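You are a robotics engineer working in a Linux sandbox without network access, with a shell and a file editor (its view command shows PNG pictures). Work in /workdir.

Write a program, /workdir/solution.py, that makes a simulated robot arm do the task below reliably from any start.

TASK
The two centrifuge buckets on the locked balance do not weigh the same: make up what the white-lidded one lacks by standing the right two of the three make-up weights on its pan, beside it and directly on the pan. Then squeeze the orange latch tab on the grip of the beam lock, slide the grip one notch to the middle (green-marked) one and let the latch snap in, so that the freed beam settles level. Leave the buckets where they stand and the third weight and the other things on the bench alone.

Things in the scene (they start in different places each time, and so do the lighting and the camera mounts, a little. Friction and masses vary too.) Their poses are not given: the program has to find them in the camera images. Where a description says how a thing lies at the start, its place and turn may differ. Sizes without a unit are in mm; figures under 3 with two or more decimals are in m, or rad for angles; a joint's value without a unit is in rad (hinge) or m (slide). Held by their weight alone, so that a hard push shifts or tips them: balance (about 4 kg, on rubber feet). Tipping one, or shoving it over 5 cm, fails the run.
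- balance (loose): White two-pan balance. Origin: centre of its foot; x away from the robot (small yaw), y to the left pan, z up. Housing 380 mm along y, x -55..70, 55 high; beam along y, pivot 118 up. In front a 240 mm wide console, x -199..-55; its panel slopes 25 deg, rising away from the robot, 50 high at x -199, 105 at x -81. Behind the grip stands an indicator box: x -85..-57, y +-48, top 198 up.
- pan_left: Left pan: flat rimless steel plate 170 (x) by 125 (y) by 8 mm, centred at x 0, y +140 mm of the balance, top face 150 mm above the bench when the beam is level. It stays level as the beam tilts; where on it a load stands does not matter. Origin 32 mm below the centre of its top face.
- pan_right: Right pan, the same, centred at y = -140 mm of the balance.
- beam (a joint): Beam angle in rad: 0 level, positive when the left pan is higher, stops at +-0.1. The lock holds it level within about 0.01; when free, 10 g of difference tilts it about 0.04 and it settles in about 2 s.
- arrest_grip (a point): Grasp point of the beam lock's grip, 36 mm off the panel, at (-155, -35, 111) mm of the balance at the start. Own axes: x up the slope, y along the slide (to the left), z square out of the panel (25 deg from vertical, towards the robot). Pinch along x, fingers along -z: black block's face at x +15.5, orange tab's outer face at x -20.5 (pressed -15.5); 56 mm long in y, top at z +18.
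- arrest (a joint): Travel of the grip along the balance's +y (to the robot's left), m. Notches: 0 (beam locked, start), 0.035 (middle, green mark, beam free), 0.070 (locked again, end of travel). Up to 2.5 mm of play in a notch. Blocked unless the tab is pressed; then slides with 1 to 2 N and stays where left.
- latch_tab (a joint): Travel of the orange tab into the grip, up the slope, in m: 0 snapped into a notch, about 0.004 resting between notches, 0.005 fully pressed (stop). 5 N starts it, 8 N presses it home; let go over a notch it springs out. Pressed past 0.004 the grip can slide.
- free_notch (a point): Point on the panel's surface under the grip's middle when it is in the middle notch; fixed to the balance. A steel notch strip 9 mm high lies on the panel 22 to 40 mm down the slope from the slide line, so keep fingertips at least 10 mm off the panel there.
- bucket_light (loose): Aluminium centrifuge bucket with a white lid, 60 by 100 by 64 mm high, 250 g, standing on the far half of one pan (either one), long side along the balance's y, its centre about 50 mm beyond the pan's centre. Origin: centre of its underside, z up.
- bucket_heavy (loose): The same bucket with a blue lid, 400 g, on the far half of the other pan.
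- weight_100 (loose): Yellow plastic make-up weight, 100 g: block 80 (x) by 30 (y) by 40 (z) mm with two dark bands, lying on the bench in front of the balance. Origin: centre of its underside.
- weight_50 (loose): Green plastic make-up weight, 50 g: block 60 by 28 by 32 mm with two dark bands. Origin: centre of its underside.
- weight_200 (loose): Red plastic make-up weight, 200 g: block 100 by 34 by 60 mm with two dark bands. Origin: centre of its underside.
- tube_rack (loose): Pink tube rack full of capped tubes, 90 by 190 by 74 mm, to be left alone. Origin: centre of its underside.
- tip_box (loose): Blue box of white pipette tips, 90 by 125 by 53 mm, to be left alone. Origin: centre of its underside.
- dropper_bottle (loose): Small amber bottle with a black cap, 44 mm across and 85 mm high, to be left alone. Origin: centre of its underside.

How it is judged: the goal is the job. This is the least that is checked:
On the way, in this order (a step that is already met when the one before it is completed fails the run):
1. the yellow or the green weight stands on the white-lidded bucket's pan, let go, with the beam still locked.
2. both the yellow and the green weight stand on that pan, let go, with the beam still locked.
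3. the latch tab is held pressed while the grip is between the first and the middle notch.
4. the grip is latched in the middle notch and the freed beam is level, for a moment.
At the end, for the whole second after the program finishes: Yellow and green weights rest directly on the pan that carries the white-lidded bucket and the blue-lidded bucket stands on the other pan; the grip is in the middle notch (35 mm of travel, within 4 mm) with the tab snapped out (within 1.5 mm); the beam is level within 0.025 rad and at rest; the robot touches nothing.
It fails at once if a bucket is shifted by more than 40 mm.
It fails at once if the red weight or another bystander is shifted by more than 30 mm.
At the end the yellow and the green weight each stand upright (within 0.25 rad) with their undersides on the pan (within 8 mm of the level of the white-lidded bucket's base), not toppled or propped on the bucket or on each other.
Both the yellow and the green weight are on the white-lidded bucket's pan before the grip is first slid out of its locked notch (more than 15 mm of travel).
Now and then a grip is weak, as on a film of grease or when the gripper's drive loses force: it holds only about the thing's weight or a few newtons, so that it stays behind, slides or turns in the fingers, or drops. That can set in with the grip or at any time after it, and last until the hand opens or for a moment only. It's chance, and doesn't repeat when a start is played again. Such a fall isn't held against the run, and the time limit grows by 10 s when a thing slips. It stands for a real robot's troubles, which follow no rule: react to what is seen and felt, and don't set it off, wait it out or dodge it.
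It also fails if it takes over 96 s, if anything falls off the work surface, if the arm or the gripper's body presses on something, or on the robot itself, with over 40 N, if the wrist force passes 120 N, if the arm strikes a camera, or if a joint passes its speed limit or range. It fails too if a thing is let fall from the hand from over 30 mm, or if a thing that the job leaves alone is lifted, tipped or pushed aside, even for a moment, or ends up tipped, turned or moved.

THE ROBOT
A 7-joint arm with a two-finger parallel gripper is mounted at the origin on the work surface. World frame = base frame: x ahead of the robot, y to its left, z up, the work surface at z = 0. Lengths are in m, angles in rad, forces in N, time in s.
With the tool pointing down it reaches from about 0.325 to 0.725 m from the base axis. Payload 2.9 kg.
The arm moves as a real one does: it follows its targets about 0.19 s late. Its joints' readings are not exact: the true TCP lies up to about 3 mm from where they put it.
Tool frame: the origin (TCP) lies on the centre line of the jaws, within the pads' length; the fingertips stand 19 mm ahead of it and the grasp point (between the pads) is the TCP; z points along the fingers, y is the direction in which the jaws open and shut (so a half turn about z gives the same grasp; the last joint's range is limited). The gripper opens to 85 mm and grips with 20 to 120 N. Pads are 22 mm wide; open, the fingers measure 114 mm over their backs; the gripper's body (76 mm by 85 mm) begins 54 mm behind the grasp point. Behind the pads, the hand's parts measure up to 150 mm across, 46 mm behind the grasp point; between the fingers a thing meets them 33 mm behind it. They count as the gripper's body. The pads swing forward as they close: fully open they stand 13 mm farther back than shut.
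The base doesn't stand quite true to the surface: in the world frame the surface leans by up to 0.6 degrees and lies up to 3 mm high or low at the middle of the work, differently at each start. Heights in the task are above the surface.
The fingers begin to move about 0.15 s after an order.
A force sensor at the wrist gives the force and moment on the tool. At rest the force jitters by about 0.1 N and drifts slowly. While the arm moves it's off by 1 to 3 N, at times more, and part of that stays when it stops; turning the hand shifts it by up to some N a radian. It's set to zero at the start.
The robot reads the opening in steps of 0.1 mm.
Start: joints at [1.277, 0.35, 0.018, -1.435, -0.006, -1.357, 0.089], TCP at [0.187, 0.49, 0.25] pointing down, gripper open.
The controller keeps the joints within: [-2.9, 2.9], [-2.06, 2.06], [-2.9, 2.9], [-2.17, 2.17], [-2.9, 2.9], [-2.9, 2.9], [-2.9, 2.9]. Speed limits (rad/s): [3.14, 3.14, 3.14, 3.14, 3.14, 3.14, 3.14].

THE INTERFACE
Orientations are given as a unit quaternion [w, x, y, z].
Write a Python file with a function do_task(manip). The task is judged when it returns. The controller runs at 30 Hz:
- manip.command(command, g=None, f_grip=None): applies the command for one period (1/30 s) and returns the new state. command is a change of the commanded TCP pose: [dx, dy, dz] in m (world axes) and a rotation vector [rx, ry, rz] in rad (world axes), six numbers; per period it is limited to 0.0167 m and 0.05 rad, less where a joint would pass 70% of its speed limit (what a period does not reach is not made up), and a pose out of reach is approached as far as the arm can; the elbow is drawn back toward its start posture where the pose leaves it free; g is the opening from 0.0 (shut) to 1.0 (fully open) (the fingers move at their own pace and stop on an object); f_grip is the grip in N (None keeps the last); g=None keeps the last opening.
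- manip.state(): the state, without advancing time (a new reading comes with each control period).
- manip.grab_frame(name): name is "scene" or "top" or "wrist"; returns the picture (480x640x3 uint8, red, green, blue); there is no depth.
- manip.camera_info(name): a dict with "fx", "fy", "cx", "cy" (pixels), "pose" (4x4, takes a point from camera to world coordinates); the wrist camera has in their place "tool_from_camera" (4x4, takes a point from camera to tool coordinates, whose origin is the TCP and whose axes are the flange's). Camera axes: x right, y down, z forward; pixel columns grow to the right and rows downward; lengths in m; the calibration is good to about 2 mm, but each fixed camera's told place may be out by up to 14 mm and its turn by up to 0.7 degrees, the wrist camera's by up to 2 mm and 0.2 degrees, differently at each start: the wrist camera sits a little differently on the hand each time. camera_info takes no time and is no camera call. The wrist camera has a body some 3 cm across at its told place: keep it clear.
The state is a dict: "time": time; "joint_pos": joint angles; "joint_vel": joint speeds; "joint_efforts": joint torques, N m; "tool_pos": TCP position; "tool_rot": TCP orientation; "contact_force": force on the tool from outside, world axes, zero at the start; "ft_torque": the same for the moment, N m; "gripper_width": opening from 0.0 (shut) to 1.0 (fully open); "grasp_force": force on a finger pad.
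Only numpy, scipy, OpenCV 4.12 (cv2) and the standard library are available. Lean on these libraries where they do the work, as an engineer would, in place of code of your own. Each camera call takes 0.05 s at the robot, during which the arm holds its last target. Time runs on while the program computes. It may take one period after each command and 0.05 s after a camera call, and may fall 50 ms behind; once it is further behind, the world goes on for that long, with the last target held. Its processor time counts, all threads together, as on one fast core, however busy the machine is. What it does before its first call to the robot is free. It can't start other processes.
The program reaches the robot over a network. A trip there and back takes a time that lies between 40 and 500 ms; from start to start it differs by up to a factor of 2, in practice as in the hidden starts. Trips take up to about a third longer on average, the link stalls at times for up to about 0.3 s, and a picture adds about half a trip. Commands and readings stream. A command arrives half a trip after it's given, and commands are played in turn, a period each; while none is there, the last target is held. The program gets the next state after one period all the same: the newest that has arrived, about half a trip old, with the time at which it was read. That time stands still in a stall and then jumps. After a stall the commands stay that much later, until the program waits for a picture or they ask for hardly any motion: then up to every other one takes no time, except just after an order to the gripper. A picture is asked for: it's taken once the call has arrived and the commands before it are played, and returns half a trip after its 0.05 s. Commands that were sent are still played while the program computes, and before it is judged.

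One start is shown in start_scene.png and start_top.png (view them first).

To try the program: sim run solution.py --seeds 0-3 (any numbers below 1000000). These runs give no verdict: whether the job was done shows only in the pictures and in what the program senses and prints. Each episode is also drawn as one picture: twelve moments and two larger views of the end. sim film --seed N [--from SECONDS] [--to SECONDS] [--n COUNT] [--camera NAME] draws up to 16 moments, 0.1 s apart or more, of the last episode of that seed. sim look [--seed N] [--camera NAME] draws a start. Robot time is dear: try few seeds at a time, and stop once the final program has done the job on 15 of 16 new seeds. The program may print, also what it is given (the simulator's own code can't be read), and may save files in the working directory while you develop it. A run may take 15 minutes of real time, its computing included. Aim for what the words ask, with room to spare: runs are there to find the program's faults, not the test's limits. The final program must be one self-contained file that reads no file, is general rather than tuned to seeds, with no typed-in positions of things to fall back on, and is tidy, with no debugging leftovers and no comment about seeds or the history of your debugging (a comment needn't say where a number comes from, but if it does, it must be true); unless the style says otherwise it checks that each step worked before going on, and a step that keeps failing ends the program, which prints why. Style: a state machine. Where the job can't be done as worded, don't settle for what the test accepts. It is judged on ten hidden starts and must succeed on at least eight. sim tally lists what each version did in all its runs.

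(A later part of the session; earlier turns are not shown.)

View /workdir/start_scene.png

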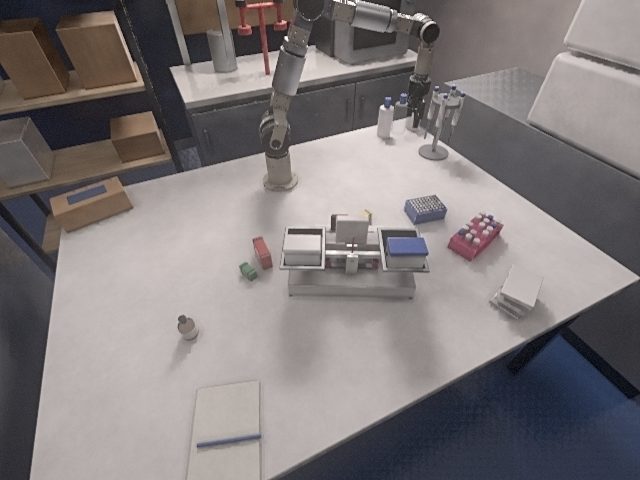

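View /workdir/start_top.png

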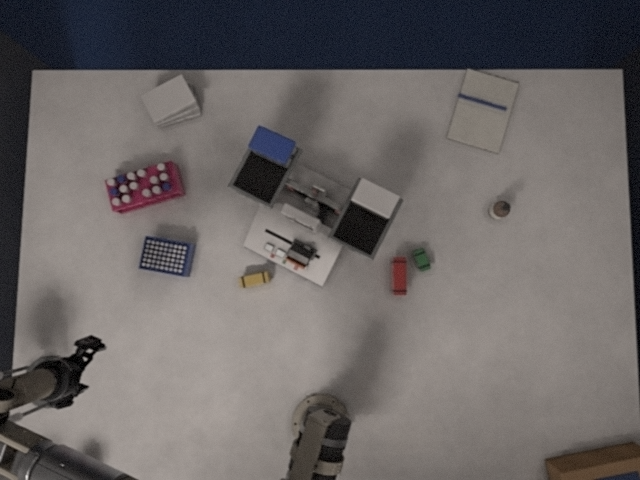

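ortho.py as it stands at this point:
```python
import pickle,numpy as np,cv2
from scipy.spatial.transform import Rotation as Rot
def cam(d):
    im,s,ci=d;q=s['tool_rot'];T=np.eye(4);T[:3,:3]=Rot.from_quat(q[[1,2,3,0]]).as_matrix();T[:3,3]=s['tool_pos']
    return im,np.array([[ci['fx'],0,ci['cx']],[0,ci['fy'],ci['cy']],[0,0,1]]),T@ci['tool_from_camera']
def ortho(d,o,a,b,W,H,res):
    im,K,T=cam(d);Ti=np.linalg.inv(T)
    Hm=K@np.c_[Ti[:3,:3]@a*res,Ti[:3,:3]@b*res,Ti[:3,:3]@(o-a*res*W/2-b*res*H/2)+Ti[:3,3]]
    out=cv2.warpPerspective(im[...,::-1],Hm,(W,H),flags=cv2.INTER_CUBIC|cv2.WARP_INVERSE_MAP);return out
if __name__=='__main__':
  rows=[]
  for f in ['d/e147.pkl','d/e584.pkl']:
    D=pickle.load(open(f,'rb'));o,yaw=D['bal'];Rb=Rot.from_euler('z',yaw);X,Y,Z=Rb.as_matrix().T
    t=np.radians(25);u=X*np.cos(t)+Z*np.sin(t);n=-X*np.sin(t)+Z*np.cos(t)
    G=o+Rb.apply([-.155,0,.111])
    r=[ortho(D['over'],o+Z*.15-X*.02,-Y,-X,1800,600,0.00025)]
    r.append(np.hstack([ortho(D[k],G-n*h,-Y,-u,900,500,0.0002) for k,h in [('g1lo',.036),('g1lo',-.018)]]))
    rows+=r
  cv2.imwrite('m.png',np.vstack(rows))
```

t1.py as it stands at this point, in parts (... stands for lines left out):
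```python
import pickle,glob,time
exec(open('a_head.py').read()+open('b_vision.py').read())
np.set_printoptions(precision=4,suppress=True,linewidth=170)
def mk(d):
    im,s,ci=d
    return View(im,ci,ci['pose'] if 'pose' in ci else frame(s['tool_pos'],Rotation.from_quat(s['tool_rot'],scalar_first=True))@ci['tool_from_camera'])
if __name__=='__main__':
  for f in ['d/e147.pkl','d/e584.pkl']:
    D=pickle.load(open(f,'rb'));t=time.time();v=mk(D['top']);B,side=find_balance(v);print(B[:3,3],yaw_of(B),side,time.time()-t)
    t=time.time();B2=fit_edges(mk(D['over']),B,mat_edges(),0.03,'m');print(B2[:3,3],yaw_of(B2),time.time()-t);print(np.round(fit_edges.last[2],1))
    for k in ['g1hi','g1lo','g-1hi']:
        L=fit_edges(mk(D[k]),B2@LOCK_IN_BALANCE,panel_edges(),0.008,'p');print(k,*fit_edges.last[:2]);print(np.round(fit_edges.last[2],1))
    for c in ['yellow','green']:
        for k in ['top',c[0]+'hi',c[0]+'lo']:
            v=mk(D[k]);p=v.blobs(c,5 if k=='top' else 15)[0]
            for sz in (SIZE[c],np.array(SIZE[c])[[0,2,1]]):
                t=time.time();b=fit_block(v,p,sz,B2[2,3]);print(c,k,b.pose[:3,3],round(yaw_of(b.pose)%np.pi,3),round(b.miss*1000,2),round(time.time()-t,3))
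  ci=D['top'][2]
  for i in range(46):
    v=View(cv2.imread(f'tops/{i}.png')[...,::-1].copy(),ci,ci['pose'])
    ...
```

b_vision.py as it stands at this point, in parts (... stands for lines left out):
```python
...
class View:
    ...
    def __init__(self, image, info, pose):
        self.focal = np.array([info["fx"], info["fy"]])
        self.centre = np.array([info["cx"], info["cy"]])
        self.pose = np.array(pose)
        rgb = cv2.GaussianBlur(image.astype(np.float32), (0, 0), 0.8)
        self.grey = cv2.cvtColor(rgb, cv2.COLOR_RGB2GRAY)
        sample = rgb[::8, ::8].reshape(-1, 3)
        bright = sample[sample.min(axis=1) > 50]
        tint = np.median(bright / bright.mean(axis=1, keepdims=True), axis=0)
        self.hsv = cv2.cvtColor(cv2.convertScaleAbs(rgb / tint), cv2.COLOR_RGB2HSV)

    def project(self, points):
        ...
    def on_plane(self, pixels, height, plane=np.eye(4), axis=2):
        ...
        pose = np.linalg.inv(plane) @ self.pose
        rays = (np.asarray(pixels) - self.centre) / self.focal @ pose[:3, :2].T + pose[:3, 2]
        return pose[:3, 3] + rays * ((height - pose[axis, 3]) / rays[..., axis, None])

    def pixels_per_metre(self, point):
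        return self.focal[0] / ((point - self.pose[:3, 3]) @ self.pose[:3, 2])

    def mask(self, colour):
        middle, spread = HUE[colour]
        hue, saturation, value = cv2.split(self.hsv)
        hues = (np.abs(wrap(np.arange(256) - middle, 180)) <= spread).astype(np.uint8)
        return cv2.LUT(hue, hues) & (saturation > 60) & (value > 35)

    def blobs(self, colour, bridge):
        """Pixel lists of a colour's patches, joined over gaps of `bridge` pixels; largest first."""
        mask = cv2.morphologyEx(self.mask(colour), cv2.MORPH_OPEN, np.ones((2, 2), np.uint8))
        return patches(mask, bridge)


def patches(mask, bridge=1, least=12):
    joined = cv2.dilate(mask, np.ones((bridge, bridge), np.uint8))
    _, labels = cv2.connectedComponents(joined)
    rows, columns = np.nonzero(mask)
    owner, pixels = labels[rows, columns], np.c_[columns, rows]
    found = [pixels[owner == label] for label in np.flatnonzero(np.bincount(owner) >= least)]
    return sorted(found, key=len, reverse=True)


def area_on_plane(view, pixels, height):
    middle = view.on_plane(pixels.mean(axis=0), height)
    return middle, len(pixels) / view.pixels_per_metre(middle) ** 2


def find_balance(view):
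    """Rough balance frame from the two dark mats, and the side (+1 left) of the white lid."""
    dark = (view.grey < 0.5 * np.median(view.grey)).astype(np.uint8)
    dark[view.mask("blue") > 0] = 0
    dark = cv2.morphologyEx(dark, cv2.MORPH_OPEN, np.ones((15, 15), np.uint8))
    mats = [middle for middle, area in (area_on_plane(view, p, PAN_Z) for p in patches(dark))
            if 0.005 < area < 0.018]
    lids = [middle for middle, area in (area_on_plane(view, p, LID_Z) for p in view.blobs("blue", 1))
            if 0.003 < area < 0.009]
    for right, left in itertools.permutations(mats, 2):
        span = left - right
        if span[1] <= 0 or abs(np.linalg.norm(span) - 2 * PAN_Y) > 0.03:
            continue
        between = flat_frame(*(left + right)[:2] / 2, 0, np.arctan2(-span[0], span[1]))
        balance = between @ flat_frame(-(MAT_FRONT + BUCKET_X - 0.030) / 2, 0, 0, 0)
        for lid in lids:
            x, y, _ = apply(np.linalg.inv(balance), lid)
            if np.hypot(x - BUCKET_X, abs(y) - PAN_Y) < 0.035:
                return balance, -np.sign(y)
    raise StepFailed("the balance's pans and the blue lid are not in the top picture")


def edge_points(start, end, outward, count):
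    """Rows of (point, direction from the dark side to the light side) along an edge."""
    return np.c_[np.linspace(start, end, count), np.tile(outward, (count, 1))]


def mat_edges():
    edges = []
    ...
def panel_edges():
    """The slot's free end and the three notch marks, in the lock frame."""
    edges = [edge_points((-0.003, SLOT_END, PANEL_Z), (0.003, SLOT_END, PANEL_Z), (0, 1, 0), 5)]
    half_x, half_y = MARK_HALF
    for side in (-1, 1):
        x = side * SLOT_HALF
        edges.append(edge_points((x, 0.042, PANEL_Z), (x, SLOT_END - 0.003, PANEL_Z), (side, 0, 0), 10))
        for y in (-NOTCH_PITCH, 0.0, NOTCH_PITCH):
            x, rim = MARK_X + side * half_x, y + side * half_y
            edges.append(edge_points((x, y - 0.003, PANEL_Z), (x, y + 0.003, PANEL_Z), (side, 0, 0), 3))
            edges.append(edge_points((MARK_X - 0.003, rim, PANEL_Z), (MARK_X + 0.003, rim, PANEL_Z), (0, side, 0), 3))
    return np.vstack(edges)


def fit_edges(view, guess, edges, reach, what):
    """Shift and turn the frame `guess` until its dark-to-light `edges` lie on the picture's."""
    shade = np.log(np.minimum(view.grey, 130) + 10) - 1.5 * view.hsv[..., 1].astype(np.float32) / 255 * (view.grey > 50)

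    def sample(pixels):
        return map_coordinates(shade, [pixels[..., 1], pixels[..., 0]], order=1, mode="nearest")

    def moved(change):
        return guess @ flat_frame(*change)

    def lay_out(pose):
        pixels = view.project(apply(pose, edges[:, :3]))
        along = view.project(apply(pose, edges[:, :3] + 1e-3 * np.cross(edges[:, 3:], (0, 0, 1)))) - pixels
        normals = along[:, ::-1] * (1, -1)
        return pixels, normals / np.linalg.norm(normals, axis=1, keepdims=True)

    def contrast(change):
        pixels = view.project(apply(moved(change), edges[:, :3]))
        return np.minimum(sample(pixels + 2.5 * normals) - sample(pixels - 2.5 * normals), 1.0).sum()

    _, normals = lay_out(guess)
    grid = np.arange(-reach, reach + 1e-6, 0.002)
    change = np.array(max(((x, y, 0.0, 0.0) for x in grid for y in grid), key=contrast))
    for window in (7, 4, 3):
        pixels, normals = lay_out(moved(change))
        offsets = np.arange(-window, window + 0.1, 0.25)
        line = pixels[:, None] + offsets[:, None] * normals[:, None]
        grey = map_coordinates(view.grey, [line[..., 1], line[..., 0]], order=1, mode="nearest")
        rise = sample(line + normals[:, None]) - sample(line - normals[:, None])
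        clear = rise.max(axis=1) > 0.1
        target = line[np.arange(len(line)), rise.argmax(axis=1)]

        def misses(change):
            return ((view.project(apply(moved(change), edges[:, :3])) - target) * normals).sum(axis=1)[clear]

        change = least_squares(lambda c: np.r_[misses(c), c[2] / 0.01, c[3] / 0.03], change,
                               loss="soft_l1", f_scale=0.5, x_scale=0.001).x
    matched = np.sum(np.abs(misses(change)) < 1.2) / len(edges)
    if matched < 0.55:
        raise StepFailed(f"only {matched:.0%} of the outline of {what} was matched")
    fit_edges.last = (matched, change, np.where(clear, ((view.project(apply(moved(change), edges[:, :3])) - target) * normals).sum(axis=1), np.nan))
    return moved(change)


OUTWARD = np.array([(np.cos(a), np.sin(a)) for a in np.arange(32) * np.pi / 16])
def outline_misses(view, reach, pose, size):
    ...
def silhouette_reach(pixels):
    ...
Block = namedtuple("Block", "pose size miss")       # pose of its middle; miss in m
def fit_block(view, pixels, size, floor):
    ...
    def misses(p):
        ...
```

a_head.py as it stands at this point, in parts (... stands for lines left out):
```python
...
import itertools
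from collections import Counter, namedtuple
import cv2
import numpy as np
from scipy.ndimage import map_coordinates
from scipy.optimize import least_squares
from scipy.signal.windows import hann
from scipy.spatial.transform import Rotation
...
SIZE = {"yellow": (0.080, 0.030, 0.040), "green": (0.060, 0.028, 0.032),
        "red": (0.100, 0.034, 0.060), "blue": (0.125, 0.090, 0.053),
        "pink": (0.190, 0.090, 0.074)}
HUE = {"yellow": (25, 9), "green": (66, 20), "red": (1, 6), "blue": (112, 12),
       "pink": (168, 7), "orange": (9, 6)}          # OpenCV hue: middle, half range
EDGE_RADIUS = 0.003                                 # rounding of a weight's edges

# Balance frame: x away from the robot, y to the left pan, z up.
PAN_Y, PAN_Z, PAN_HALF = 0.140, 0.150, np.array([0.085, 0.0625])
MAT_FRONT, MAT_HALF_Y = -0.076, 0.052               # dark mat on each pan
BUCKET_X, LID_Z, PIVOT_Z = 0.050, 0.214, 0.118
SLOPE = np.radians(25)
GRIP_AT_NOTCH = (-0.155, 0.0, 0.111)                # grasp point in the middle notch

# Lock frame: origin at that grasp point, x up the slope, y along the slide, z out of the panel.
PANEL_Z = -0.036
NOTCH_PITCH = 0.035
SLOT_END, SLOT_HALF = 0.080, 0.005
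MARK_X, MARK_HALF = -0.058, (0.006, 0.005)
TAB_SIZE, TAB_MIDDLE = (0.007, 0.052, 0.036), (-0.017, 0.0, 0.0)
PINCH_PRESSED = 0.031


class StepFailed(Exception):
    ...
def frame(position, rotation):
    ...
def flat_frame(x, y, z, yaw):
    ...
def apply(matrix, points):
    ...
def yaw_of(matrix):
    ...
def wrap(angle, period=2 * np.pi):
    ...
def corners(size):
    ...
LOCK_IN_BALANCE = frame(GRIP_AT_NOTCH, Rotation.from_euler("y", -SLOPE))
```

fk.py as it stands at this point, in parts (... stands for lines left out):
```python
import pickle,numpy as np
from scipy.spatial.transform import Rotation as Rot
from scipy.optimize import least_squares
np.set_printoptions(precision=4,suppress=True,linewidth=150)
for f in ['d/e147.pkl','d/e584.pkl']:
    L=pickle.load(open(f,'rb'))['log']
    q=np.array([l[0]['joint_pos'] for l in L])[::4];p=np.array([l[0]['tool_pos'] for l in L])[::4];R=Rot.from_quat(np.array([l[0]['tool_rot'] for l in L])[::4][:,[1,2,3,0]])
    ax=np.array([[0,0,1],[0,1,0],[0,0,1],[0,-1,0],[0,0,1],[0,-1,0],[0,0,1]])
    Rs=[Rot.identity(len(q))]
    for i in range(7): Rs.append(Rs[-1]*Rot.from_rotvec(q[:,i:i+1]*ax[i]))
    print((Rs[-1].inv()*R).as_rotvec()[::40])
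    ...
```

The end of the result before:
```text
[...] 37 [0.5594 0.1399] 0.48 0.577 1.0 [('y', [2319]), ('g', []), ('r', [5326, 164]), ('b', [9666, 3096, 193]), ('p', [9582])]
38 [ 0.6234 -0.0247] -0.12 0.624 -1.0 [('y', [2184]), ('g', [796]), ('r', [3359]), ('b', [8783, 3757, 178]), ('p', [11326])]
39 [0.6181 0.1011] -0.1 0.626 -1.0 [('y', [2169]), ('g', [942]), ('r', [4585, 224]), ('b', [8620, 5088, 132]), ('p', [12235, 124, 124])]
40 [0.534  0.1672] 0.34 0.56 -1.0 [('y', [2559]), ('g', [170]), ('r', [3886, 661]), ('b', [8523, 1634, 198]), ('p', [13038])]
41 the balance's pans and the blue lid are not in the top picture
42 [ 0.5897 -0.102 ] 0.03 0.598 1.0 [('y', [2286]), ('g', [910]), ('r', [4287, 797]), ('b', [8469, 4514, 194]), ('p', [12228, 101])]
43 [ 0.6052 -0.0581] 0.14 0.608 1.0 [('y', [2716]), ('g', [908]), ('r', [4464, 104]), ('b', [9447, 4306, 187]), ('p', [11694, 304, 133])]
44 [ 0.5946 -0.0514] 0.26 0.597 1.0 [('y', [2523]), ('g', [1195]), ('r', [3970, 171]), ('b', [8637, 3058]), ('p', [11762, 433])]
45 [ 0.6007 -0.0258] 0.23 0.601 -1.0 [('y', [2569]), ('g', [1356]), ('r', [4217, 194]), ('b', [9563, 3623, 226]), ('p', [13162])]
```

```bash
cd /workdir; python3 - <<'E'
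s=open('b_vision.py').read()
s=s.replace('''        self.grey = cv2.cvtColor(rgb, cv2.COLOR_RGB2GRAY)
''','''        red, green, blue = cv2.split(rgb)
        self.whiteness = np.minimum(np.minimum(red, green), blue)
''')
a=s.index('    def mask(self');b=s.index('def patches')
s=s[:a]+'''    def blobs(self, colour, bridge):
        """Pixel lists of a colour's patches, joined over gaps of `bridge` pixels; largest first."""
        middle, spread = HUE[colour]
        hue, saturation, value = cv2.split(self.hsv)
        hues = (np.abs(wrap(np.arange(256) - middle, 180)) <= spread).astype(np.uint8)
        mask = cv2.LUT(hue, hues) & (saturation > 35) & (value > 35)
        mask = cv2.morphologyEx(mask, cv2.MORPH_OPEN, np.ones((3, 3), np.uint8))
        found = []
        for pixels in patches(mask, bridge):
            strength = saturation[pixels[:, 1], pixels[:, 0]]
            typical = np.percentile(strength, 80)
            if typical > 48:
                found.append(pixels[strength > 0.45 * typical])
        return found


'''+s[b:]
s=s.replace('''    dark = (view.grey < 0.5 * np.median(view.grey)).astype(np.uint8)
    dark[view.mask("blue") > 0] = 0
''','''    value = view.hsv[..., 2]
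    dark = (value < 0.52 * np.median(value)).astype(np.uint8)
''')
a=s.index('def fit_edges');b=s.index('OUTWARD =')
s=s[:a]+'''def fit_edges(view, pose, edges, reach, what):
    """Shift and turn the frame `pose` until its dark-to-light `edges` lie on the picture's."""
    shade = np.log(view.whiteness + 10)

    def rise(image, pixels, step):
        light, dark = (map_coordinates(image, np.moveaxis(pixels + s, -1, 0)[::-1], order=1, mode="nearest")
                       for s in (step, -step))
        return light - dark

    def drawn(change):
        return view.project(apply(pose @ flat_frame(*change), edges[:, :3]))

    still = np.zeros(4)
    along = view.project(apply(pose, edges[:, :3] + 1e-3 * np.cross(edges[:, 3:], (0, 0, 1)))) - drawn(still)
    normals = along[:, ::-1] * (1, -1) / np.linalg.norm(along, axis=1, keepdims=True)

    grid = np.arange(-reach, reach + 1e-6, 0.002)
    shifts = [(x, y, 0.0, 0.0) for x in grid for y in grid]
    contrast = np.minimum(rise(shade, np.array([drawn(s) for s in shifts]), 2.5 * normals), 1.0).sum(axis=1)
    pose = pose @ flat_frame(*shifts[contrast.argmax()])

    for window, image in ((6, shade), (3, shade), (2.5, view.whiteness)):
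        line = drawn(still)[:, None] + np.arange(-window, window + 0.1, 0.25)[:, None] * normals[:, None]
        steps = rise(image, line, normals[:, None])
        weights = np.maximum(steps - 0.7 * steps.max(axis=1, keepdims=True), 1e-9)[..., None]
        target = (line * weights).sum(axis=1) / weights.sum(axis=1)
        clear = rise(shade, target, normals) > 0.08

        def misses(change):
            return ((drawn(change) - target) * normals).sum(axis=1)[clear]

        fit = least_squares(lambda c: np.r_[misses(c), c[2] / 0.01, c[3] / 0.03], still,
                            loss="soft_l1", f_scale=0.5, x_scale=0.003, ftol=1e-4)
        pose = pose @ flat_frame(*fit.x)
    matched = np.sum(np.abs(misses(still)) < 1.2) / len(edges)
    if matched < 0.55:
        raise StepFailed(f"only {matched:.0%} of the outline of {what} was matched")
    fit_edges.last = (matched, np.where(clear, ((drawn(still) - target) * normals).sum(axis=1), np.nan))
    return pose


'''+s[b:]
open('b_vision.py','w').write(s)
s=open('t1.py').read()
s=s.replace('last[2]','last[1]').replace("*fit_edges.last[:2]","fit_edges.last[0],(np.linalg.inv(B2@LOCK_IN_BALANCE)@L)[:3,3]").replace("panel_edges(),0.008,'p');","panel_edges(),0.01,'p');O.append(ortho(D[k],L[:3,3]+L[:3,2]*.018,-L[:3,1],-L[:3,0],800,400,0.0002));").replace("if __name__","from ortho import ortho\nO=[]\nif __name__")
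s=s.replace("  ci=D['top'][2]","""  for o in O:
    for x in (15.5,-4.5,-20.5): cv2.line(o,(0,int(200-x*5)),(799,int(200-x*5)),(0,255,0))
    for y in (-7,-63): cv2.line(o,(int(400-y*5),0),(int(400-y*5),399),(0,255,0))
  cv2.imwrite('m.png',np.hstack([np.vstack(O[:3]),np.vstack(O[3:])]))
  ci=D['top'][2]""")
open('t1.py','w').write(s)
E
python3 t1.py
```

View /workdir/m.png

```text
[0.598  0.1121 0.    ] -0.1485296510714485 1.0 0.12817811965942383
[0.5993 0.1129 0.0005] -0.13314786160417896 0.1036522388458252
[-0.1 -0.1  0.   0.1  0.1  0.1 -0.1 -0.1  0.   0.1  0.1  0.1 -0.  -0.1 -0.7 -0.6 -0.6 -0.5 -0.5 -0.5 -0.5 -0.5 -0.5 -0.4 -0.4 -0.3 -0.9 -1.1 -1.2 -1.  -1.1 -1.2 -1.1
 -1.2 -1.2 -1.1 -1.2 -1.3  0.1 -0.   0.  -0.   0.   0.1  0.1 -0.1 -0.1 -0.   0.   0.  -0.  -0.2  0.1  0.1  0.1  0.2  0.1  0.  -0.   0.  -0.1 -0.   0.   0.  -0.  -0.
 -0.1  0.2  0.1  0.3  0.3  0.2  0.4  0.2  0.2  0.3]
g1hi 0.9016393442622951 [ 0.0045 -0.     -0.0017]
[-0.1 -0.   0.   0.1  0.1  0.1 -0.   0.   0.1  0.2  0.1  0.2  0.3  0.2  0.3 -1.4 -1.7 -1.2 -1.8 -1.8 -1.7 -0.4 -0.2 -0.1 -0.4 -0.4 -0.5  0.2  0.1  0.3  0.1  0.3  0.3
  0.5  0.5  0.4  0.3  0.3  0.4  0.3  0.2  0.2  0.3 -0.7 -0.7 -0.4 -0.4 -0.4 -0.3 -0.2 -0.4 -0.2  0.   0.1 -0.1 -0.6 -0.5 -0.7 -0.5 -0.4 -0.5]
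g1lo 0.9016393442622951 [ 0.0046 -0.0004 -0.001 ]
[ 0.1 -0.   0.   0.1  0.2 -0.1 -0.1  0.1  0.   0.1  0.1  0.1  0.3  0.2  0.2 -1.7 -1.5 -1.5 -2.1 -2.2 -2.2 -0.5 -0.2 -0.3 -0.5 -0.7 -0.7  0.1  0.3  0.3  0.1  0.4  0.5
  0.4  0.4  0.5  0.4  0.2  0.3  0.4  0.2  0.2  0.2 -0.6 -0.7 -0.5 -0.  -0.1 -0.  -0.4 -0.5 -0.6 -0.4 -0.2 -0.2 -0.9 -1.  -0.9 -0.6 -0.5 -0.5]
g-1hi 0.9180327868852459 [ 0.0068  0.0012 -0.0031]
[-0.1 -0.1 -0.   0.   0.1  0.1  0.   0.2  0.3  0.2  0.   0.1  0.1  0.2  0.3 -0.1 -0.   0.1 -0.3 -0.5 -0.4  0.1  0.3  0.4  0.2  0.3  0.3  0.3  0.1 -0.2  0.3 -0.  -0.
  0.3  0.1  0.2  0.3  0.3  0.1  0.1  0.3  0.3  0.2  0.1  0.1  0.1  0.1  0.1  0.1  0.2  0.2  0.1 -0.1 -0.1 -0.1 -0.5  nan  nan  nan  nan  nan]
yellow top [ 0.5145 -0.1243  0.0205] 2.992 1.69 0.006
yellow top [ 0.5151 -0.1246  0.0155] 2.996 2.95 0.007
yellow yhi [ 0.5195 -0.1256  0.0205] 2.971 0.64 0.011
yellow yhi [ 0.518  -0.1249  0.0155] 2.96 1.96 0.007
yellow ylo [ 0.5193 -0.1251  0.0205] 2.976 0.76 0.007
yellow ylo [ 0.5175 -0.1243  0.0155] 2.965 1.89 0.008
green top [0.4209 0.316  0.0165] 0.128 2.18 0.007
green top [0.4209 0.3166 0.0145] 0.129 2.67 0.008
green ghi [0.4222 0.3114 0.0165] 0.174 0.79 0.008
green ghi [0.4216 0.3113 0.0145] 0.181 1.04 0.008
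green glo [0.4214 0.3111 0.0165] 0.161 0.97 0.007
green glo [0.4206 0.3109 0.0145] 0.171 0.98 0.008
[ 0.5609 -0.1268  0.    ] -0.582710631179676 -1.0 0.03948378562927246
[ 0.5672 -0.1236 -0.0035] -0.5902207667286168 0.07832598686218262
[-0.4  0.   0.2  0.3  0.2  0.2  0.1  0.1 -0.  -0.1 -0.1 -0.2 -0.2 -0.3 -0.4 -0.5 -0.9 -0.8 -0.6 -0.5 -0.8 -0.8 -0.5 -0.8 -0.8 -0.5 -0.9 -1.3 -0.9 -1.3 -1.2 -1.3 -1.2
 -1.4 -1.1 -1.4 -1.  -1.5  0.2  0.2  0.1  0.  -0.  -0.1 -0.2 -0.2 -0.3 -0.3 -0.2  0.1  0.5  0.4  0.3  0.4 -0.1  0.1  0.4  0.3 -0.   0.2  0.3  0.5  0.2 -0.   0.3  0.3
  0.4  0.3  0.4  0.3  0.4  0.3  0.3  0.4  0.1  0.4]
g1hi 1.0 [ 0.0086  0.0003 -0.0039]
[-0.1 -0.  -0.  -0.   0.  -0.1  0.   0.1  0.2  0.2  0.2  0.3  0.1  0.3  0.2 -0.3 -0.4 -0.3 -0.6 -0.6 -0.6  0.3  0.2  0.3  0.2  0.2  0.1  0.6  0.5  0.5  0.4  0.4  0.4
  0.4  0.4  0.3  0.5  0.4  0.5  0.5  0.4  0.5  0.4  0.2 -0.   0.1  0.3  0.4  0.4  0.  -0.  -0.1  0.2  0.2  0.3 -0.4 -0.5 -0.5 -0.3 -0.3 -0.3]
g1lo 1.0 [ 0.0074  0.0002 -0.0033]
[-0.  -0.   0.   0.  -0.1  0.  -0.1 -0.  -0.1  0.1  0.2  0.3  0.1  0.3  0.2 -0.4 -0.5 -0.3 -0.9 -0.9 -1.   0.2  0.2  0.2  0.1  0.  -0.   0.5  0.6  0.6  0.6  0.6  0.6
  0.6  0.4  0.3  0.5  0.4  0.3  0.4  0.3  0.3  0.3  0.1  0.   0.1  0.2  0.3  0.3 -0.2  0.  -0.3  0.1  0.2  0.2 -0.6 -0.7 -0.7 -0.2 -0.2 -0.3]
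g-1hi 0.9016393442622951 [ 0.0084  0.0049 -0.0044]
[-0.  -0.   0.   0.   0.   0.2  0.1  0.2  0.3  0.1  0.2  0.3  0.3  0.4  0.5 -0.1 -0.1 -0.  -0.4 -0.5 -0.5  0.4  0.4  0.3  0.2  0.2  0.2  nan  nan  nan -0.2 -0.   0.5
  0.2  0.3  0.2  0.3  0.4  0.4  0.2  0.2  0.1  0.2 -0.   0.1  0.1 -0.1 -0.1 -0.  -0.1  0.   0.1 -0.1 -0.1  0.   0.1  0.2  0.1  nan  nan  nan]
yellow top [ 0.4654 -0.3967  0.0165] 0.224 2.27 0.006
yellow top [ 0.4656 -0.3983  0.0115] 0.225 3.4 0.006
yellow yhi [ 0.4736 -0.3908  0.0165] 0.229 1.13 0.007
yellow yhi [ 0.4726 -0.3895  0.0115] 0.254 2.63 0.009
yellow ylo [ 0.4737 -0.3902  0.0165] 0.223 1.07 0.007
yellow ylo [ 0.4724 -0.3885  0.0115] 0.234 2.49 0.007
green top [ 0.2792 -0.3636  0.0125] 1.843 2.2 0.008
green top [ 0.2791 -0.3642  0.0105] 1.831 2.36 0.007
green ghi [ 0.2902 -0.3562  0.0125] 1.801 0.93 0.007
green ghi [ 0.2901 -0.3556  0.0105] 1.806 1.13 0.007
green glo [ 0.2895 -0.3563  0.0125] 1.798 1.09 0.007
green glo [ 0.2894 -0.3556  0.0105] 1.808 1.06 0.008
0 [0.5929 0.0112] -0.48 0.593 -1.0 [('y', [2870]), ('g', [1744]), ('r', [3983, 208, 186]), ('b', [8693, 5874, 195]), ('p', [13045])]
1 [0.5544 0.1392] 0.07 0.572 1.0 [('y', [3162]), ('g', [1625]), ('r', [4445, 223, 139]), ('b', [9081, 7563, 302]), ('p', [10526, 255])]
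2 [ 0.5959 -0.0056] 0.06 0.596 1.0 [('y', [2992]), ('g', [1645]), ('r', [4819, 104]), ('b', [8261, 6070]), ('p', [13835])]
3 [0.6361 0.0597] 0.35 0.639 1.0 [('y', [3261]), ('g', [1812]), ('r', [3970, 210]), ('b', [8994, 6608]), ('p', [13533])]
4 [0.5893 0.1114] -0.16 0.6 1.0 [('y', [2861]), ('g', [1711]), ('r', [4192, 111]), ('b', [8934, 7625, 163]), ('p', [11329, 140])]
5 [ 0.6327 -0.083 ] -0.33 0.638 -1.0 [('y', [3009]), ('g', [1882]), ('r', [4571, 593]), ('b', [9122, 6864, 115]), ('p', [12497])]
6 [ 0.5923 -0.0112] 0.17 0.592 -1.0 [('y', [2866]), ('g', [1388]), ('r', [4189, 171]), ('b', [8975, 6357, 92]), ('p', [12522])]
7 [ 0.5968 -0.0615] -0.08 0.6 1.0 [('y', [3103]), ('g', [1762]), ('r', [4908, 186, 145]), ('b', [8883, 9061]), ('p', [11586])]
8 [0.6348 0.11  ] 0.24 0.644 -1.0 [('y', [3139]), ('g', [1753]), ('r', [4030, 255, 131]), ('b', [9357, 6621, 124]), ('p', [11701, 508, 218])]
9 [ 0.5783 -0.0796] 0.03 0.584 -1.0 [('y', [3375]), ('g', [1754]), ('r', [4755, 237]), ('b', [8827, 8531, 170]), ('p', [13902])]
10 [ 0.6236 -0.0192] -0.04 0.624 1.0 [('y', [2975]), ('g', [1795]), ('r', [3986, 374]), ('b', [9263, 7656, 124]), ('p', [11501, 242])]
11 [ 0.5611 -0.1264] -0.58 0.575 -1.0 [('y', [3050]), ('g', [1764]), ('r', [4057, 513, 181]), ('b', [8093, 9040, 240]), ('p', [11575, 93])]
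12 [0.5482 0.2211] 0.46 0.591 1.0 [('y', [3087]), ('g', [1771]), ('r', [5148, 186, 136]), ('b', [9069, 6871, 93]), ('p', [13838])]
13 [0.5422 0.1928] 0.48 0.575 1.0 [('y', [2700]), ('g', [1496]), ('r', [5183, 163, 89]), ('b', [8812, 5099, 142]), ('p', [13402])]
14 [0.5666 0.0982] 0.46 0.575 -1.0 [('y', [3078]), ('g', [1695]), ('r', [3895, 112, 111]), ('b', [9049, 7035, 171]), ('p', [12635, 226, 93])]
15 [0.6179 0.1497] -0.2 0.636 -1.0 [('y', [2834]), ('g', [1536]), ('r', [4541, 412]), ('b', [8630, 7547, 139]), ('p', [11544, 116])]
16 [0.5864 0.0118] -0.31 0.587 1.0 [('y', [3535]), ('g', [1567]), ('r', [4636, 492]), ('b', [9353, 9110, 116]), ('p', [12236])]
17 [ 0.6081 -0.0751] -0.01 0.613 -1.0 [('y', [3318]), ('g', [1607]), ('r', [4667, 650]), ('b', [9289, 4695]), ('p', [13725])]
18 [ 0.6114 -0.0233] 0.08 0.612 -1.0 [('y', [2968]), ('g', [1788]), ('r', [4536, 157]), ('b', [11336, 9418, 224]), ('p', [10366, 233, 145])]
19 [ 0.5566 -0.0643] -0.61 0.56 -1.0 [('y', [3268]), ('g', [1681]), ('r', [4520, 215]), ('b', [8765, 7088]), ('p', [11146, 331, 92])]
20 [0.5968 0.0059] 0.27 0.597 -1.0 [('y', [3146]), ('g', [1789]), ('r', [3959, 261]), ('b', [10641, 9361, 171]), ('p', [11224, 494])]
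21 [0.6048 0.0011] 0.11 0.605 -1.0 [('y', [3044]), ('g', [1663]), ('r', [3901, 246]), ('b', [9236, 7609]), ('p', [13926])]
22 [0.5644 0.0258] 0.29 0.565 -1.0 [('y', [3387]), ('g', [1845]), ('r', [3967, 163]), ('b', [12239, 9308, 146]), ('p', [12285, 124])]
23 [0.5947 0.1408] -0.12 0.611 1.0 [('y', [2691]), ('g', [1757]), ('r', [4448, 576]), ('b', [9022, 8949, 164]), ('p', [12168, 148])]
24 [ 0.5605 -0.0778] -0.02 0.566 1.0 [('y', [3087]), ('g', [1788]), ('r', [4385, 155, 137]), ('b', [8660, 6415]), ('p', [13403, 169, 138])]
25 [ 0.6081 -0.0603] -0.14 0.611 1.0 [('y', [2994]), ('g', [1376]), ('r', [3777, 329]), ('b', [8635, 6120, 139]), ('p', [11925, 131])]
26 [ 0.5767 -0.007 ] 0.31 0.577 -1.0 [('y', [2852]), ('g', [1666]), ('r', [3984, 89]), ('b', [8966, 6362]), ('p', [12109])]
27 [0.6418 0.0107] -0.18 0.642 1.0 [('y', [3129]), ('g', [1618]), ('r', [4412, 721, 112]), ('b', [8454, 6361]), ('p', [11932])]
28 [0.5691 0.1356] 0.32 0.585 1.0 [('y', [2934]), ('g', [1645]), ('r', [4893, 313, 137]), ('b', [8883, 8860, 146]), ('p', [10783])]
29 [ 0.6111 -0.0275] -0.32 0.612 1.0 [('y', [3552]), ('g', [1695]), ('r', [4282, 194, 92]), ('b', [9295, 6300]), ('p', [12744])]
30 the balance's pans and the blue lid are not in the top picture
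31 [0.6225 0.086 ] -0.05 0.628 1.0 [('y', [2958]), ('g', [1844]), ('r', [4099, 713, 146]), ('b', [8035, 9014, 146]), ('p', [13179, 571])]
32 [0.6362 0.1485] 0.14 0.653 -1.0 [('y', [3248]), ('g', [1407]), ('r', [4868, 239, 195]), ('b', [9049, 3095]), ('p', [13425])]
33 [0.6286 0.112 ] 0.14 0.639 1.0 [('y', [3463]), ('g', [1870]), ('r', [5183, 661, 211]), ('b', [9563, 8098, 178]), ('p', [12601, 185, 115])]
34 [0.5905 0.0378] -0.13 0.592 -1.0 [('y', [3254]), ('g', [1337]), ('r', [4298, 276]), ('b', [8641, 7335, 172]), ('p', [12459])]
35 [ 0.6193 -0.0625] -0.09 0.622 -1.0 [('y', [3143]), ('g', [1356]), ('r', [3840, 763]), ('b', [9515, 5651, 139]), ('p', [12562, 93])]
36 [ 0.5592 -0.1091] -0.12 0.57 1.0 [('y', [3048]), ('g', [1632]), ('r', [4443, 111, 96]), ('b', [8751, 7274, 117]), ('p', [13050])]
37 [0.5605 0.1407] 0.49 0.578 1.0 [('y', [3017]), ('g', [1570]), ('r', [5186, 261, 121]), ('b', [9328, 6713, 147]), ('p', [10115, 340])]
38 [ 0.624  -0.0249] -0.13 0.625 -1.0 [('y', [3203]), ('g', [1682]), ('r', [3865]), ('b', [8881, 7573, 154]), ('p', [11940, 255])]
39 [0.6191 0.101 ] -0.11 0.627 -1.0 [('y', [3232]), ('g', [1698]), ('r', [4513, 239, 112]), ('b', [8394, 8750, 117]), ('p', [12334, 140, 109])]
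40 [0.5345 0.1672] 0.33 0.56 -1.0 [('y', [3519]), ('g', [1414]), ('r', [5144, 699]), ('b', [8756, 5655, 150]), ('p', [13083])]
41 the balance's pans and the blue lid are not in the top picture
42 [ 0.5895 -0.1022] 0.03 0.598 1.0 [('y', [3338]), ('g', [1844]), ('r', [4662, 1274]), ('b', [9971, 8873, 148]), ('p', [13236, 234])]
43 [ 0.6046 -0.0581] 0.14 0.607 1.0 [('y', [3264]), ('g', [1742]), ('r', [4466, 201, 89]), ('b', [9257, 6649, 171]), ('p', [11896])]
44 [ 0.5954 -0.051 ] 0.26 0.598 1.0 [('y', [3262]), ('g', [1708]), ('r', [4016, 201, 89]), ('b', [8633, 5819]), ('p', [14567])]
45 [ 0.6004 -0.0261] 0.23 0.601 -1.0 [('y', [3337]), ('g', [1926]), ('r', [4395, 298]), ('b', [9474, 6638, 226]), ('p', [12740, 319])]
```

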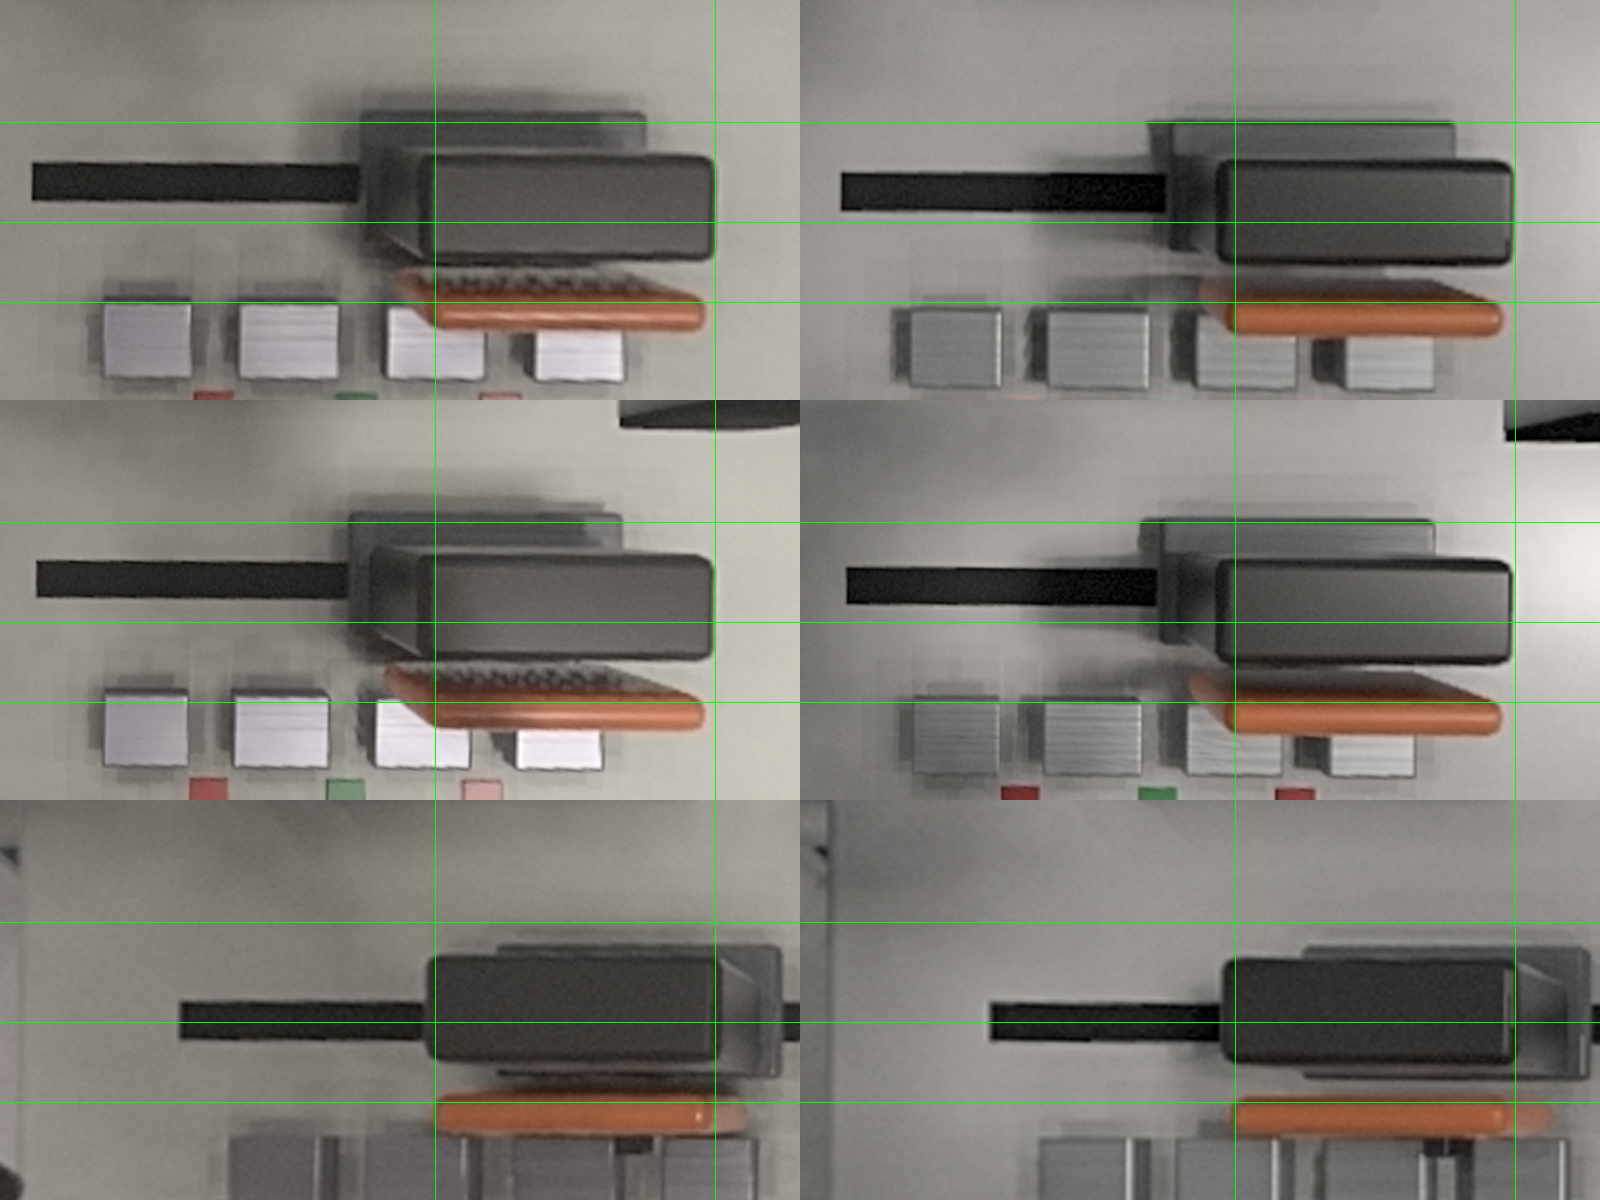

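```bash
cd /workdir; python3 - <<'E'
s=open('a_head.py').read()
s=s.replace("-0.076, 0.052 ","-0.075, 0.0525").replace("SLOT_END, SLOT_HALF = 0.080, 0.005","SLOT_X, SLOT_HALF, SLOT_END = 0.0065, 0.005, 0.080").replace("-0.058,","-0.0515,")
open('a_head.py','w').write(s)
s=open('b_vision.py').read()
s=s.replace("x = side * SLOT_HALF","x = SLOT_X + side * SLOT_HALF").replace("edge_points((-0.003, SLOT_END, PANEL_Z), (0.003, SLOT_END, PANEL_Z)","edge_points((SLOT_X - 0.003, SLOT_END, PANEL_Z), (SLOT_X + 0.003, SLOT_END, PANEL_Z)")
a=s.index('def find_balance');b=s.index('def edge_points')
s=s[:a]+'''def find_balance(view):
    """Rough balance frame from the two dark mats, and the side (+1 left) of the white lid."""
    value = view.hsv[..., 2]
    blue = np.vstack(view.blobs("blue", 1))
    blue = view.on_plane(blue, LID_Z)
    for level in (0.5, 0.42, 0.58, 0.34, 0.66):
        dark = (value < level * np.median(value)).astype(np.uint8)
        dark = cv2.morphologyEx(dark, cv2.MORPH_OPEN, np.ones((15, 15), np.uint8))
        mats = [middle for middle, area in (area_on_plane(view, p, PAN_Z) for p in patches(dark))
                if 0.007 < area < 0.014]
        for right, left in itertools.permutations(mats, 2):
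            span = left - right
            if span[1] <= 0 or abs(np.linalg.norm(span) - 2 * PAN_Y) > 0.02:
                continue
            between = flat_frame(*(left + right)[:2] / 2, 0, np.arctan2(-span[0], span[1]))
            balance = between @ flat_frame(-(MAT_FRONT + BUCKET_X - 0.030) / 2, 0, 0, 0)
            x, y, _ = apply(np.linalg.inv(balance), blue).T
            lids = y[(np.abs(x - BUCKET_X) < 0.025) & (np.abs(np.abs(y) - PAN_Y) < 0.04)]
            if len(lids) > 200 and abs(np.sign(lids).mean()) > 0.6:
                return balance, -np.sign(lids.mean())
    raise StepFailed("the balance's pans and the blue lid are not in the top picture")


'''+s[b:]
open('b_vision.py','w').write(s)
E
cat > t2.py <<'E'
from t1 import *
D=pickle.load(open('d/e584.pkl','rb'));ci=D['top'][2];O=[]
for i in range(46):
    im=cv2.imread(f'tops/{i}.png');v=View(im[...,::-1].copy(),ci,ci['pose'])
    try: B,side=find_balance(v)
    except StepFailed as e: print(i,e);continue
    val=v.hsv[...,2];loc=cv2.medianBlur(val,41)
    dark=cv2.morphologyEx((val<0.62*loc).astype(np.uint8),cv2.MORPH_OPEN,np.ones((5,5),np.uint8))
    bl=[area_on_plane(v,p,0.07) for p in patches(dark)]
    bo=[area_on_plane(v,p,0.07) for p in v.blobs('orange',3)]
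    f=lambda bl:[(np.round(b[0][:2],2).tolist(),int(b[1]*1e6)) for b in bl if .2<b[0][0]<.75 and -.7<b[0][1]<-.33]
    print(i,side,f(bl),f(bo))
# tab
for f in ['d/e147.pkl','d/e584.pkl']:
    D=pickle.load(open(f,'rb'));B,_=find_balance(mk(D['top']));B=fit_edges(mk(D['over']),B,mat_edges(),0.03,'m')
    for k in ['g1hi','g1lo','g-1hi']:
        v=mk(D[k]);L=fit_edges(v,B@LOCK_IN_BALANCE,panel_edges(),0.01,'p');p=v.blobs('orange',3)[0]
        print(k,(np.linalg.inv(B@LOCK_IN_BALANCE)@L)[:3,3],'cam',apply(np.linalg.inv(L),v.pose[:3,3]))
        for z in (0.016,-0.016):
            q=v.on_plane(p,z,L);print('   ',z,q.min(0)[:2],q.max(0)[:2])
LINKS=np.array([[0,0,.2278],[0,.0656,0],[0,0,.4238],[0,-.057,0],[0,0,.3854],[0,-.0526,0],[0,0,.2938]])
AX=np.array([[0,0,1],[0,1,0],[0,0,1],[0,-1,0],[0,0,1],[0,-1,0],[0,0,1.]])
def fk(q):
    R=np.eye(3);p=np.zeros(3);ax=[];ps=[]
    for a,l,x in zip(AX,LINKS,q):
        ax.append(R@a);ps.append(p);R=R@cv2.Rodrigues(a*x)[0];p=p+R@l
    ax=np.array(ax);return p,R@np.diag([-1,-1,1]),np.r_[np.cross(ax,p-np.array(ps)).T,ax.T]
s=D['g1lo'][1];print(fk(s['joint_pos'])[0],s['tool_pos'])
Q0=np.array([1.277,.35,.018,-1.435,-.006,-1.357,.089])
def ik(p,R,q):
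    for i in range(40):
        pp,RR,J=fk(q);e=np.r_[p-pp,cv2.Rodrigues(R@RR.T)[0].ravel()];Ji=np.linalg.pinv(J)
        d=Ji@e;q=q+d*min(1,.4/np.abs(d).max())+0.5*(np.eye(7)-Ji@J)@((Q0-q)*[0,0,1,0,0,0,0])
    return q
for bx,by,yaw in [(.56,0,0),(.556,-.064,-.6),(.558,.12,.58),(.617,.15,-.2),(.6,0,0),(.534,.167,.33)]:
  print(bx,by,yaw)
  for sg in (1,-1):
   for al in (25,20):
    o=[]
    for phi in (-30,-15,0,15,30):
        R=(Rotation.from_euler('ZXY',[yaw+sg*np.pi/2,-sg*np.radians(al),np.radians(phi)])*Rotation.from_euler('x',np.pi)).as_matrix()
        w=0
        for y in(-.035,0):
          for h in (0,.07):
            p=apply(flat_frame(bx,by,0,yaw)@LOCK_IN_BALANCE,(0,y,h));q=Q0.copy();q[0]=0;q[6]=-sg*1.5;q=ik(p,R,q)
            if q[3]<w:w=q[3];qq=q
        o.append((phi,round(float(w),2),round(float(qq[6]),2)))
    print(' ',sg,al,o,R[:,2])
E
python3 t2.py
```

```text
0 -1.0 [([0.57, -0.49], 724)] []
1 1.0 [([0.63, -0.43], 773)] [([0.62, -0.42], 730)]
2 1.0 [([0.59, -0.43], 990)] [([0.59, -0.42], 826)]
3 1.0 [([0.56, -0.46], 411)] []
4 1.0 [([0.57, -0.44], 525)] []
5 -1.0 [([0.57, -0.46], 611)] []
6 -1.0 [([0.59, -0.44], 527)] []
7 1.0 [([0.59, -0.51], 512)] []
8 -1.0 [([0.52, -0.48], 592)] []
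9 -1.0 [([0.58, -0.48], 612)] []
10 1.0 [([0.57, -0.48], 924)] []
11 -1.0 [([0.3, -0.34], 821), ([0.57, -0.5], 809)] [([0.57, -0.49], 759)]
12 1.0 [([0.62, -0.43], 508), ([0.63, -0.47], 329), ([0.62, -0.45], 214)] []
13 1.0 [([0.61, -0.51], 478)] []
14 -1.0 [([0.62, -0.45], 916), ([0.6, -0.42], 328)] []
15 -1.0 [([0.56, -0.47], 900)] []
16 1.0 [([0.56, -0.42], 859)] [([0.55, -0.41], 411)]
17 -1.0 [([0.58, -0.47], 391)] []
18 -1.0 [([0.6, -0.46], 570)] []
19 -1.0 [([0.58, -0.42], 776), ([0.57, -0.38], 398)] []
20 -1.0 [([0.62, -0.43], 479)] []
21 -1.0 [([0.59, -0.46], 1318)] []
22 -1.0 [([0.6, -0.45], 992)] []
23 1.0 [([0.56, -0.46], 809), ([0.54, -0.43], 311)] [([0.55, -0.45], 219)]
24 1.0 [([0.58, -0.43], 505)] []
25 1.0 [([0.56, -0.45], 255)] []
26 -1.0 [([0.57, -0.45], 675)] []
27 1.0 [([0.64, -0.5], 480)] []
28 1.0 [([0.52, -0.45], 592), ([0.49, -0.42], 485)] []
29 1.0 [([0.62, -0.45], 1174)] [([0.63, -0.44], 537)]
30 -1.0 [([0.55, -0.46], 1254), ([0.4, -0.34], 958), ([0.54, -0.42], 594)] [([0.55, -0.44], 170)]
31 1.0 [([0.57, -0.44], 419)] []
32 -1.0 [([0.67, -0.49], 648)] []
33 1.0 [([0.56, -0.46], 631)] [([0.55, -0.44], 652)]
34 -1.0 [([0.52, -0.47], 543)] []
35 -1.0 [([0.52, -0.47], 401)] []
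36 1.0 [([0.55, -0.45], 701)] []
37 1.0 [([0.55, -0.51], 630)] []
38 -1.0 [([0.56, -0.5], 432)] []
39 -1.0 [([0.46, -0.56], 1046), ([0.5, -0.39], 457), ([0.44, -0.53], 174)] [([0.45, -0.55], 244)]
40 -1.0 [([0.54, -0.5], 848)] []
41 -1.0 [([0.58, -0.47], 505)] []
42 1.0 [([0.61, -0.45], 321)] []
43 1.0 [([0.56, -0.45], 1178)] [([0.55, -0.44], 709)]
44 1.0 [([0.58, -0.46], 405)] []
45 -1.0 [([0.59, -0.41], 520)] [([0.58, -0.39], 726)]
g1hi [-0.0009 -0.0003 -0.0017] cam [0.0262 0.047  0.2496]
    0.016 [-0.0209 -0.0617] [-0.0086 -0.0003]
    -0.016 [-0.0274 -0.0766] [-0.0133 -0.0068]
g1lo [-0.0007 -0.0006 -0.001 ] cam [0.0251 0.0489 0.1993]
    0.016 [-0.0203 -0.062 ] [-0.0076  0.002 ]
    -0.016 [-0.0282 -0.0814] [-0.0133 -0.0062]
g-1hi [ 0.0014  0.001  -0.0031] cam [-0.0154 -0.1112  0.2523]
    0.016 [-0.0214 -0.0655] [-0.0104 -0.006 ]
    -0.016 [-0.0222 -0.0593] [-0.0097  0.0083]
g1hi [ 0.0033  0.0001 -0.0039] cam [0.0161 0.0363 0.2562]
    0.016 [-0.0222 -0.0607] [-0.0115 -0.0022]
    -0.016 [-0.0273 -0.0736] [-0.0152 -0.0074]
g1lo [ 0.0021  0.     -0.0033] cam [0.0197 0.0388 0.2058]
    0.016 [-0.0216 -0.061 ] [-0.0091  0.0006]
    -0.016 [-0.0286 -0.0778] [-0.014  -0.0059]
g-1hi [ 0.003   0.0047 -0.0044] cam [-0.0174 -0.1258  0.2568]
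    0.016 [-0.0218 -0.0691] [-0.0124 -0.0053]
    -0.016 [-0.0224 -0.0616] [-0.0117  0.0107]
[ 0.3905 -0.0542  0.1792] [ 0.3905 -0.0542  0.1794]
0.56 0 0
  1 25 [(-30, -2.15, -2.57), (-15, -2.24, -2.3), (0, -2.38, -1.24), (15, -2.45, -0.47), (30, -2.41, -0.11)] [ 0.366  -0.5    -0.7849]
  1 20 [(-30, -2.1, -2.44), (-15, -2.19, -2.15), (0, -2.3, -1.33), (15, -2.36, -0.7), (30, -2.35, -0.3)] [ 0.2962 -0.5    -0.8138]
  -1 25 [(-30, -2.41, 3.03), (-15, -2.45, 2.67), (0, -2.38, 1.9), (15, -2.24, 0.84), (30, -2.15, 0.58)] [ 0.366   0.5    -0.7849]
  -1 20 [(-30, -2.35, 2.84), (-15, -2.36, 2.44), (0, -2.3, 1.81), (15, -2.19, 0.99), (30, -2.1, 0.7)] [ 0.2962  0.5    -0.8138]
0.556 -0.064 -0.6
  1 25 [(-30, -2.37, -1.66), (-15, -2.45, -0.48), (0, -2.36, -0.07), (15, -2.21, 0.03), (30, -2.05, 0.07)] [ 0.0198 -0.6193 -0.7849]
  1 20 [(-30, -2.31, -1.65), (-15, -2.35, -0.86), (0, -2.28, -0.31), (15, -2.15, -0.13), (30, -2.0, -0.06)] [-0.0379 -0.5799 -0.8138]
  -1 25 [(-30, -2.05, 3.21), (-15, -2.21, 3.17), (0, -2.36, 3.07), (15, -2.45, 2.66), (30, -2.37, 1.48)] [ 0.5844  0.206  -0.7849]
  -1 20 [(-30, -2.0, 3.08), (-15, -2.15, 3.01), (0, -2.28, 2.83), (15, -2.35, 2.28), (30, -2.31, 1.49)] [ 0.5268  0.2454 -0.8138]
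0.558 0.12 0.58
  1 25 [(-30, -1.86, -2.93), (-15, -2.02, -2.81), (0, -2.18, -2.5), (15, -2.41, -1.35), (30, -2.53, -0.18)] [ 0.5802 -0.2177 -0.7849]
  1 20 [(-30, -1.82, -2.81), (-15, -1.98, -2.66), (0, -2.14, -2.32), (15, -2.34, -1.44), (30, -2.47, -0.47)] [ 0.5218 -0.2559 -0.8138]
  -1 25 [(-30, -2.53, 2.96), (-15, -2.41, 1.79), (0, -2.18, 0.64), (15, -2.02, 0.33), (30, -1.86, 0.21)] [ 0.0321  0.6188 -0.7849]
  -1 20 [(-30, -2.47, 2.67), (-15, -2.34, 1.7), (0, -2.14, 0.82), (15, -1.98, 0.48), (30, -1.82, 0.33)] [-0.0263  0.5806 -0.8138]
0.617 0.15 -0.2
  1 25 [(-30, -2.18, -1.86), (-15, -2.23, -0.91), (0, -2.19, -0.27), (15, -2.05, -0.11), (30, -1.89, -0.05)] [ 0.2594 -0.5627 -0.7849]
  1 20 [(-30, -2.13, -1.78), (-15, -2.14, -1.11), (0, -2.1, -0.5), (15, -1.98, -0.28), (30, -1.84, -0.18)] [ 0.191  -0.5489 -0.8138]
  -1 25 [(-30, -1.89, 3.09), (-15, -2.05, 3.03), (0, -2.19, 2.88), (15, -2.23, 2.23), (30, -2.18, 1.28)] [ 0.458   0.4173 -0.7849]
  -1 20 [(-30, -1.84, 2.96), (-15, -1.98, 2.87), (0, -2.1, 2.65), (15, -2.14, 2.03), (30, -2.13, 1.36)] [ 0.3896  0.4312 -0.8138]
0.6 0 0
  1 25 [(-30, -2.06, -2.53), (-15, -2.15, -2.1), (0, -2.28, -1.28), (15, -2.35, -0.51), (30, -2.32, -0.16)] [ 0.366  -0.5    -0.7849]
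  1 20 [(-30, -2.01, -2.4), (-15, -2.09, -2.12), (0, -2.19, -1.36), (15, -2.26, -0.75), (30, -2.25, -0.35)] [ 0.2962 -0.5    -0.8138]
  -1 25 [(-30, -2.32, 2.98), (-15, -2.35, 2.63), (0, -2.28, 1.86), (15, -2.15, 1.05), (30, -2.06, 0.61)] [ 0.366   0.5    -0.7849]
  -1 20 [(-30, -2.25, 2.79), (-15, -2.26, 2.39), (0, -2.19, 1.78), (15, -2.09, 1.02), (30, -2.01, 0.74)] [ 0.2962  0.5    -0.8138]
0.534 0.167 0.33
  1 25 [(-30, -2.14, -2.6), (-15, -2.23, -2.36), (0, -2.37, -1.35), (15, -2.46, -0.51), (30, -2.43, -0.12)] [ 0.5083 -0.3544 -0.7849]
  1 20 [(-30, -2.09, -2.47), (-15, -2.18, -2.2), (0, -2.29, -1.41), (15, -2.37, -0.75), (30, -2.36, -0.31)] [ 0.4422 -0.377  -0.8138]
  -1 25 [(-30, -2.43, 3.02), (-15, -2.46, 2.63), (0, -2.37, 1.79), (15, -2.23, 0.78), (30, -2.14, 0.54)] [ 0.1842  0.5916 -0.7849]
  -1 20 [(-30, -2.36, 2.83), (-15, -2.37, 2.39), (0, -2.29, 1.73), (15, -2.18, 0.94), (30, -2.09, 0.67)] [ 0.1182  0.569  -0.8138]
```

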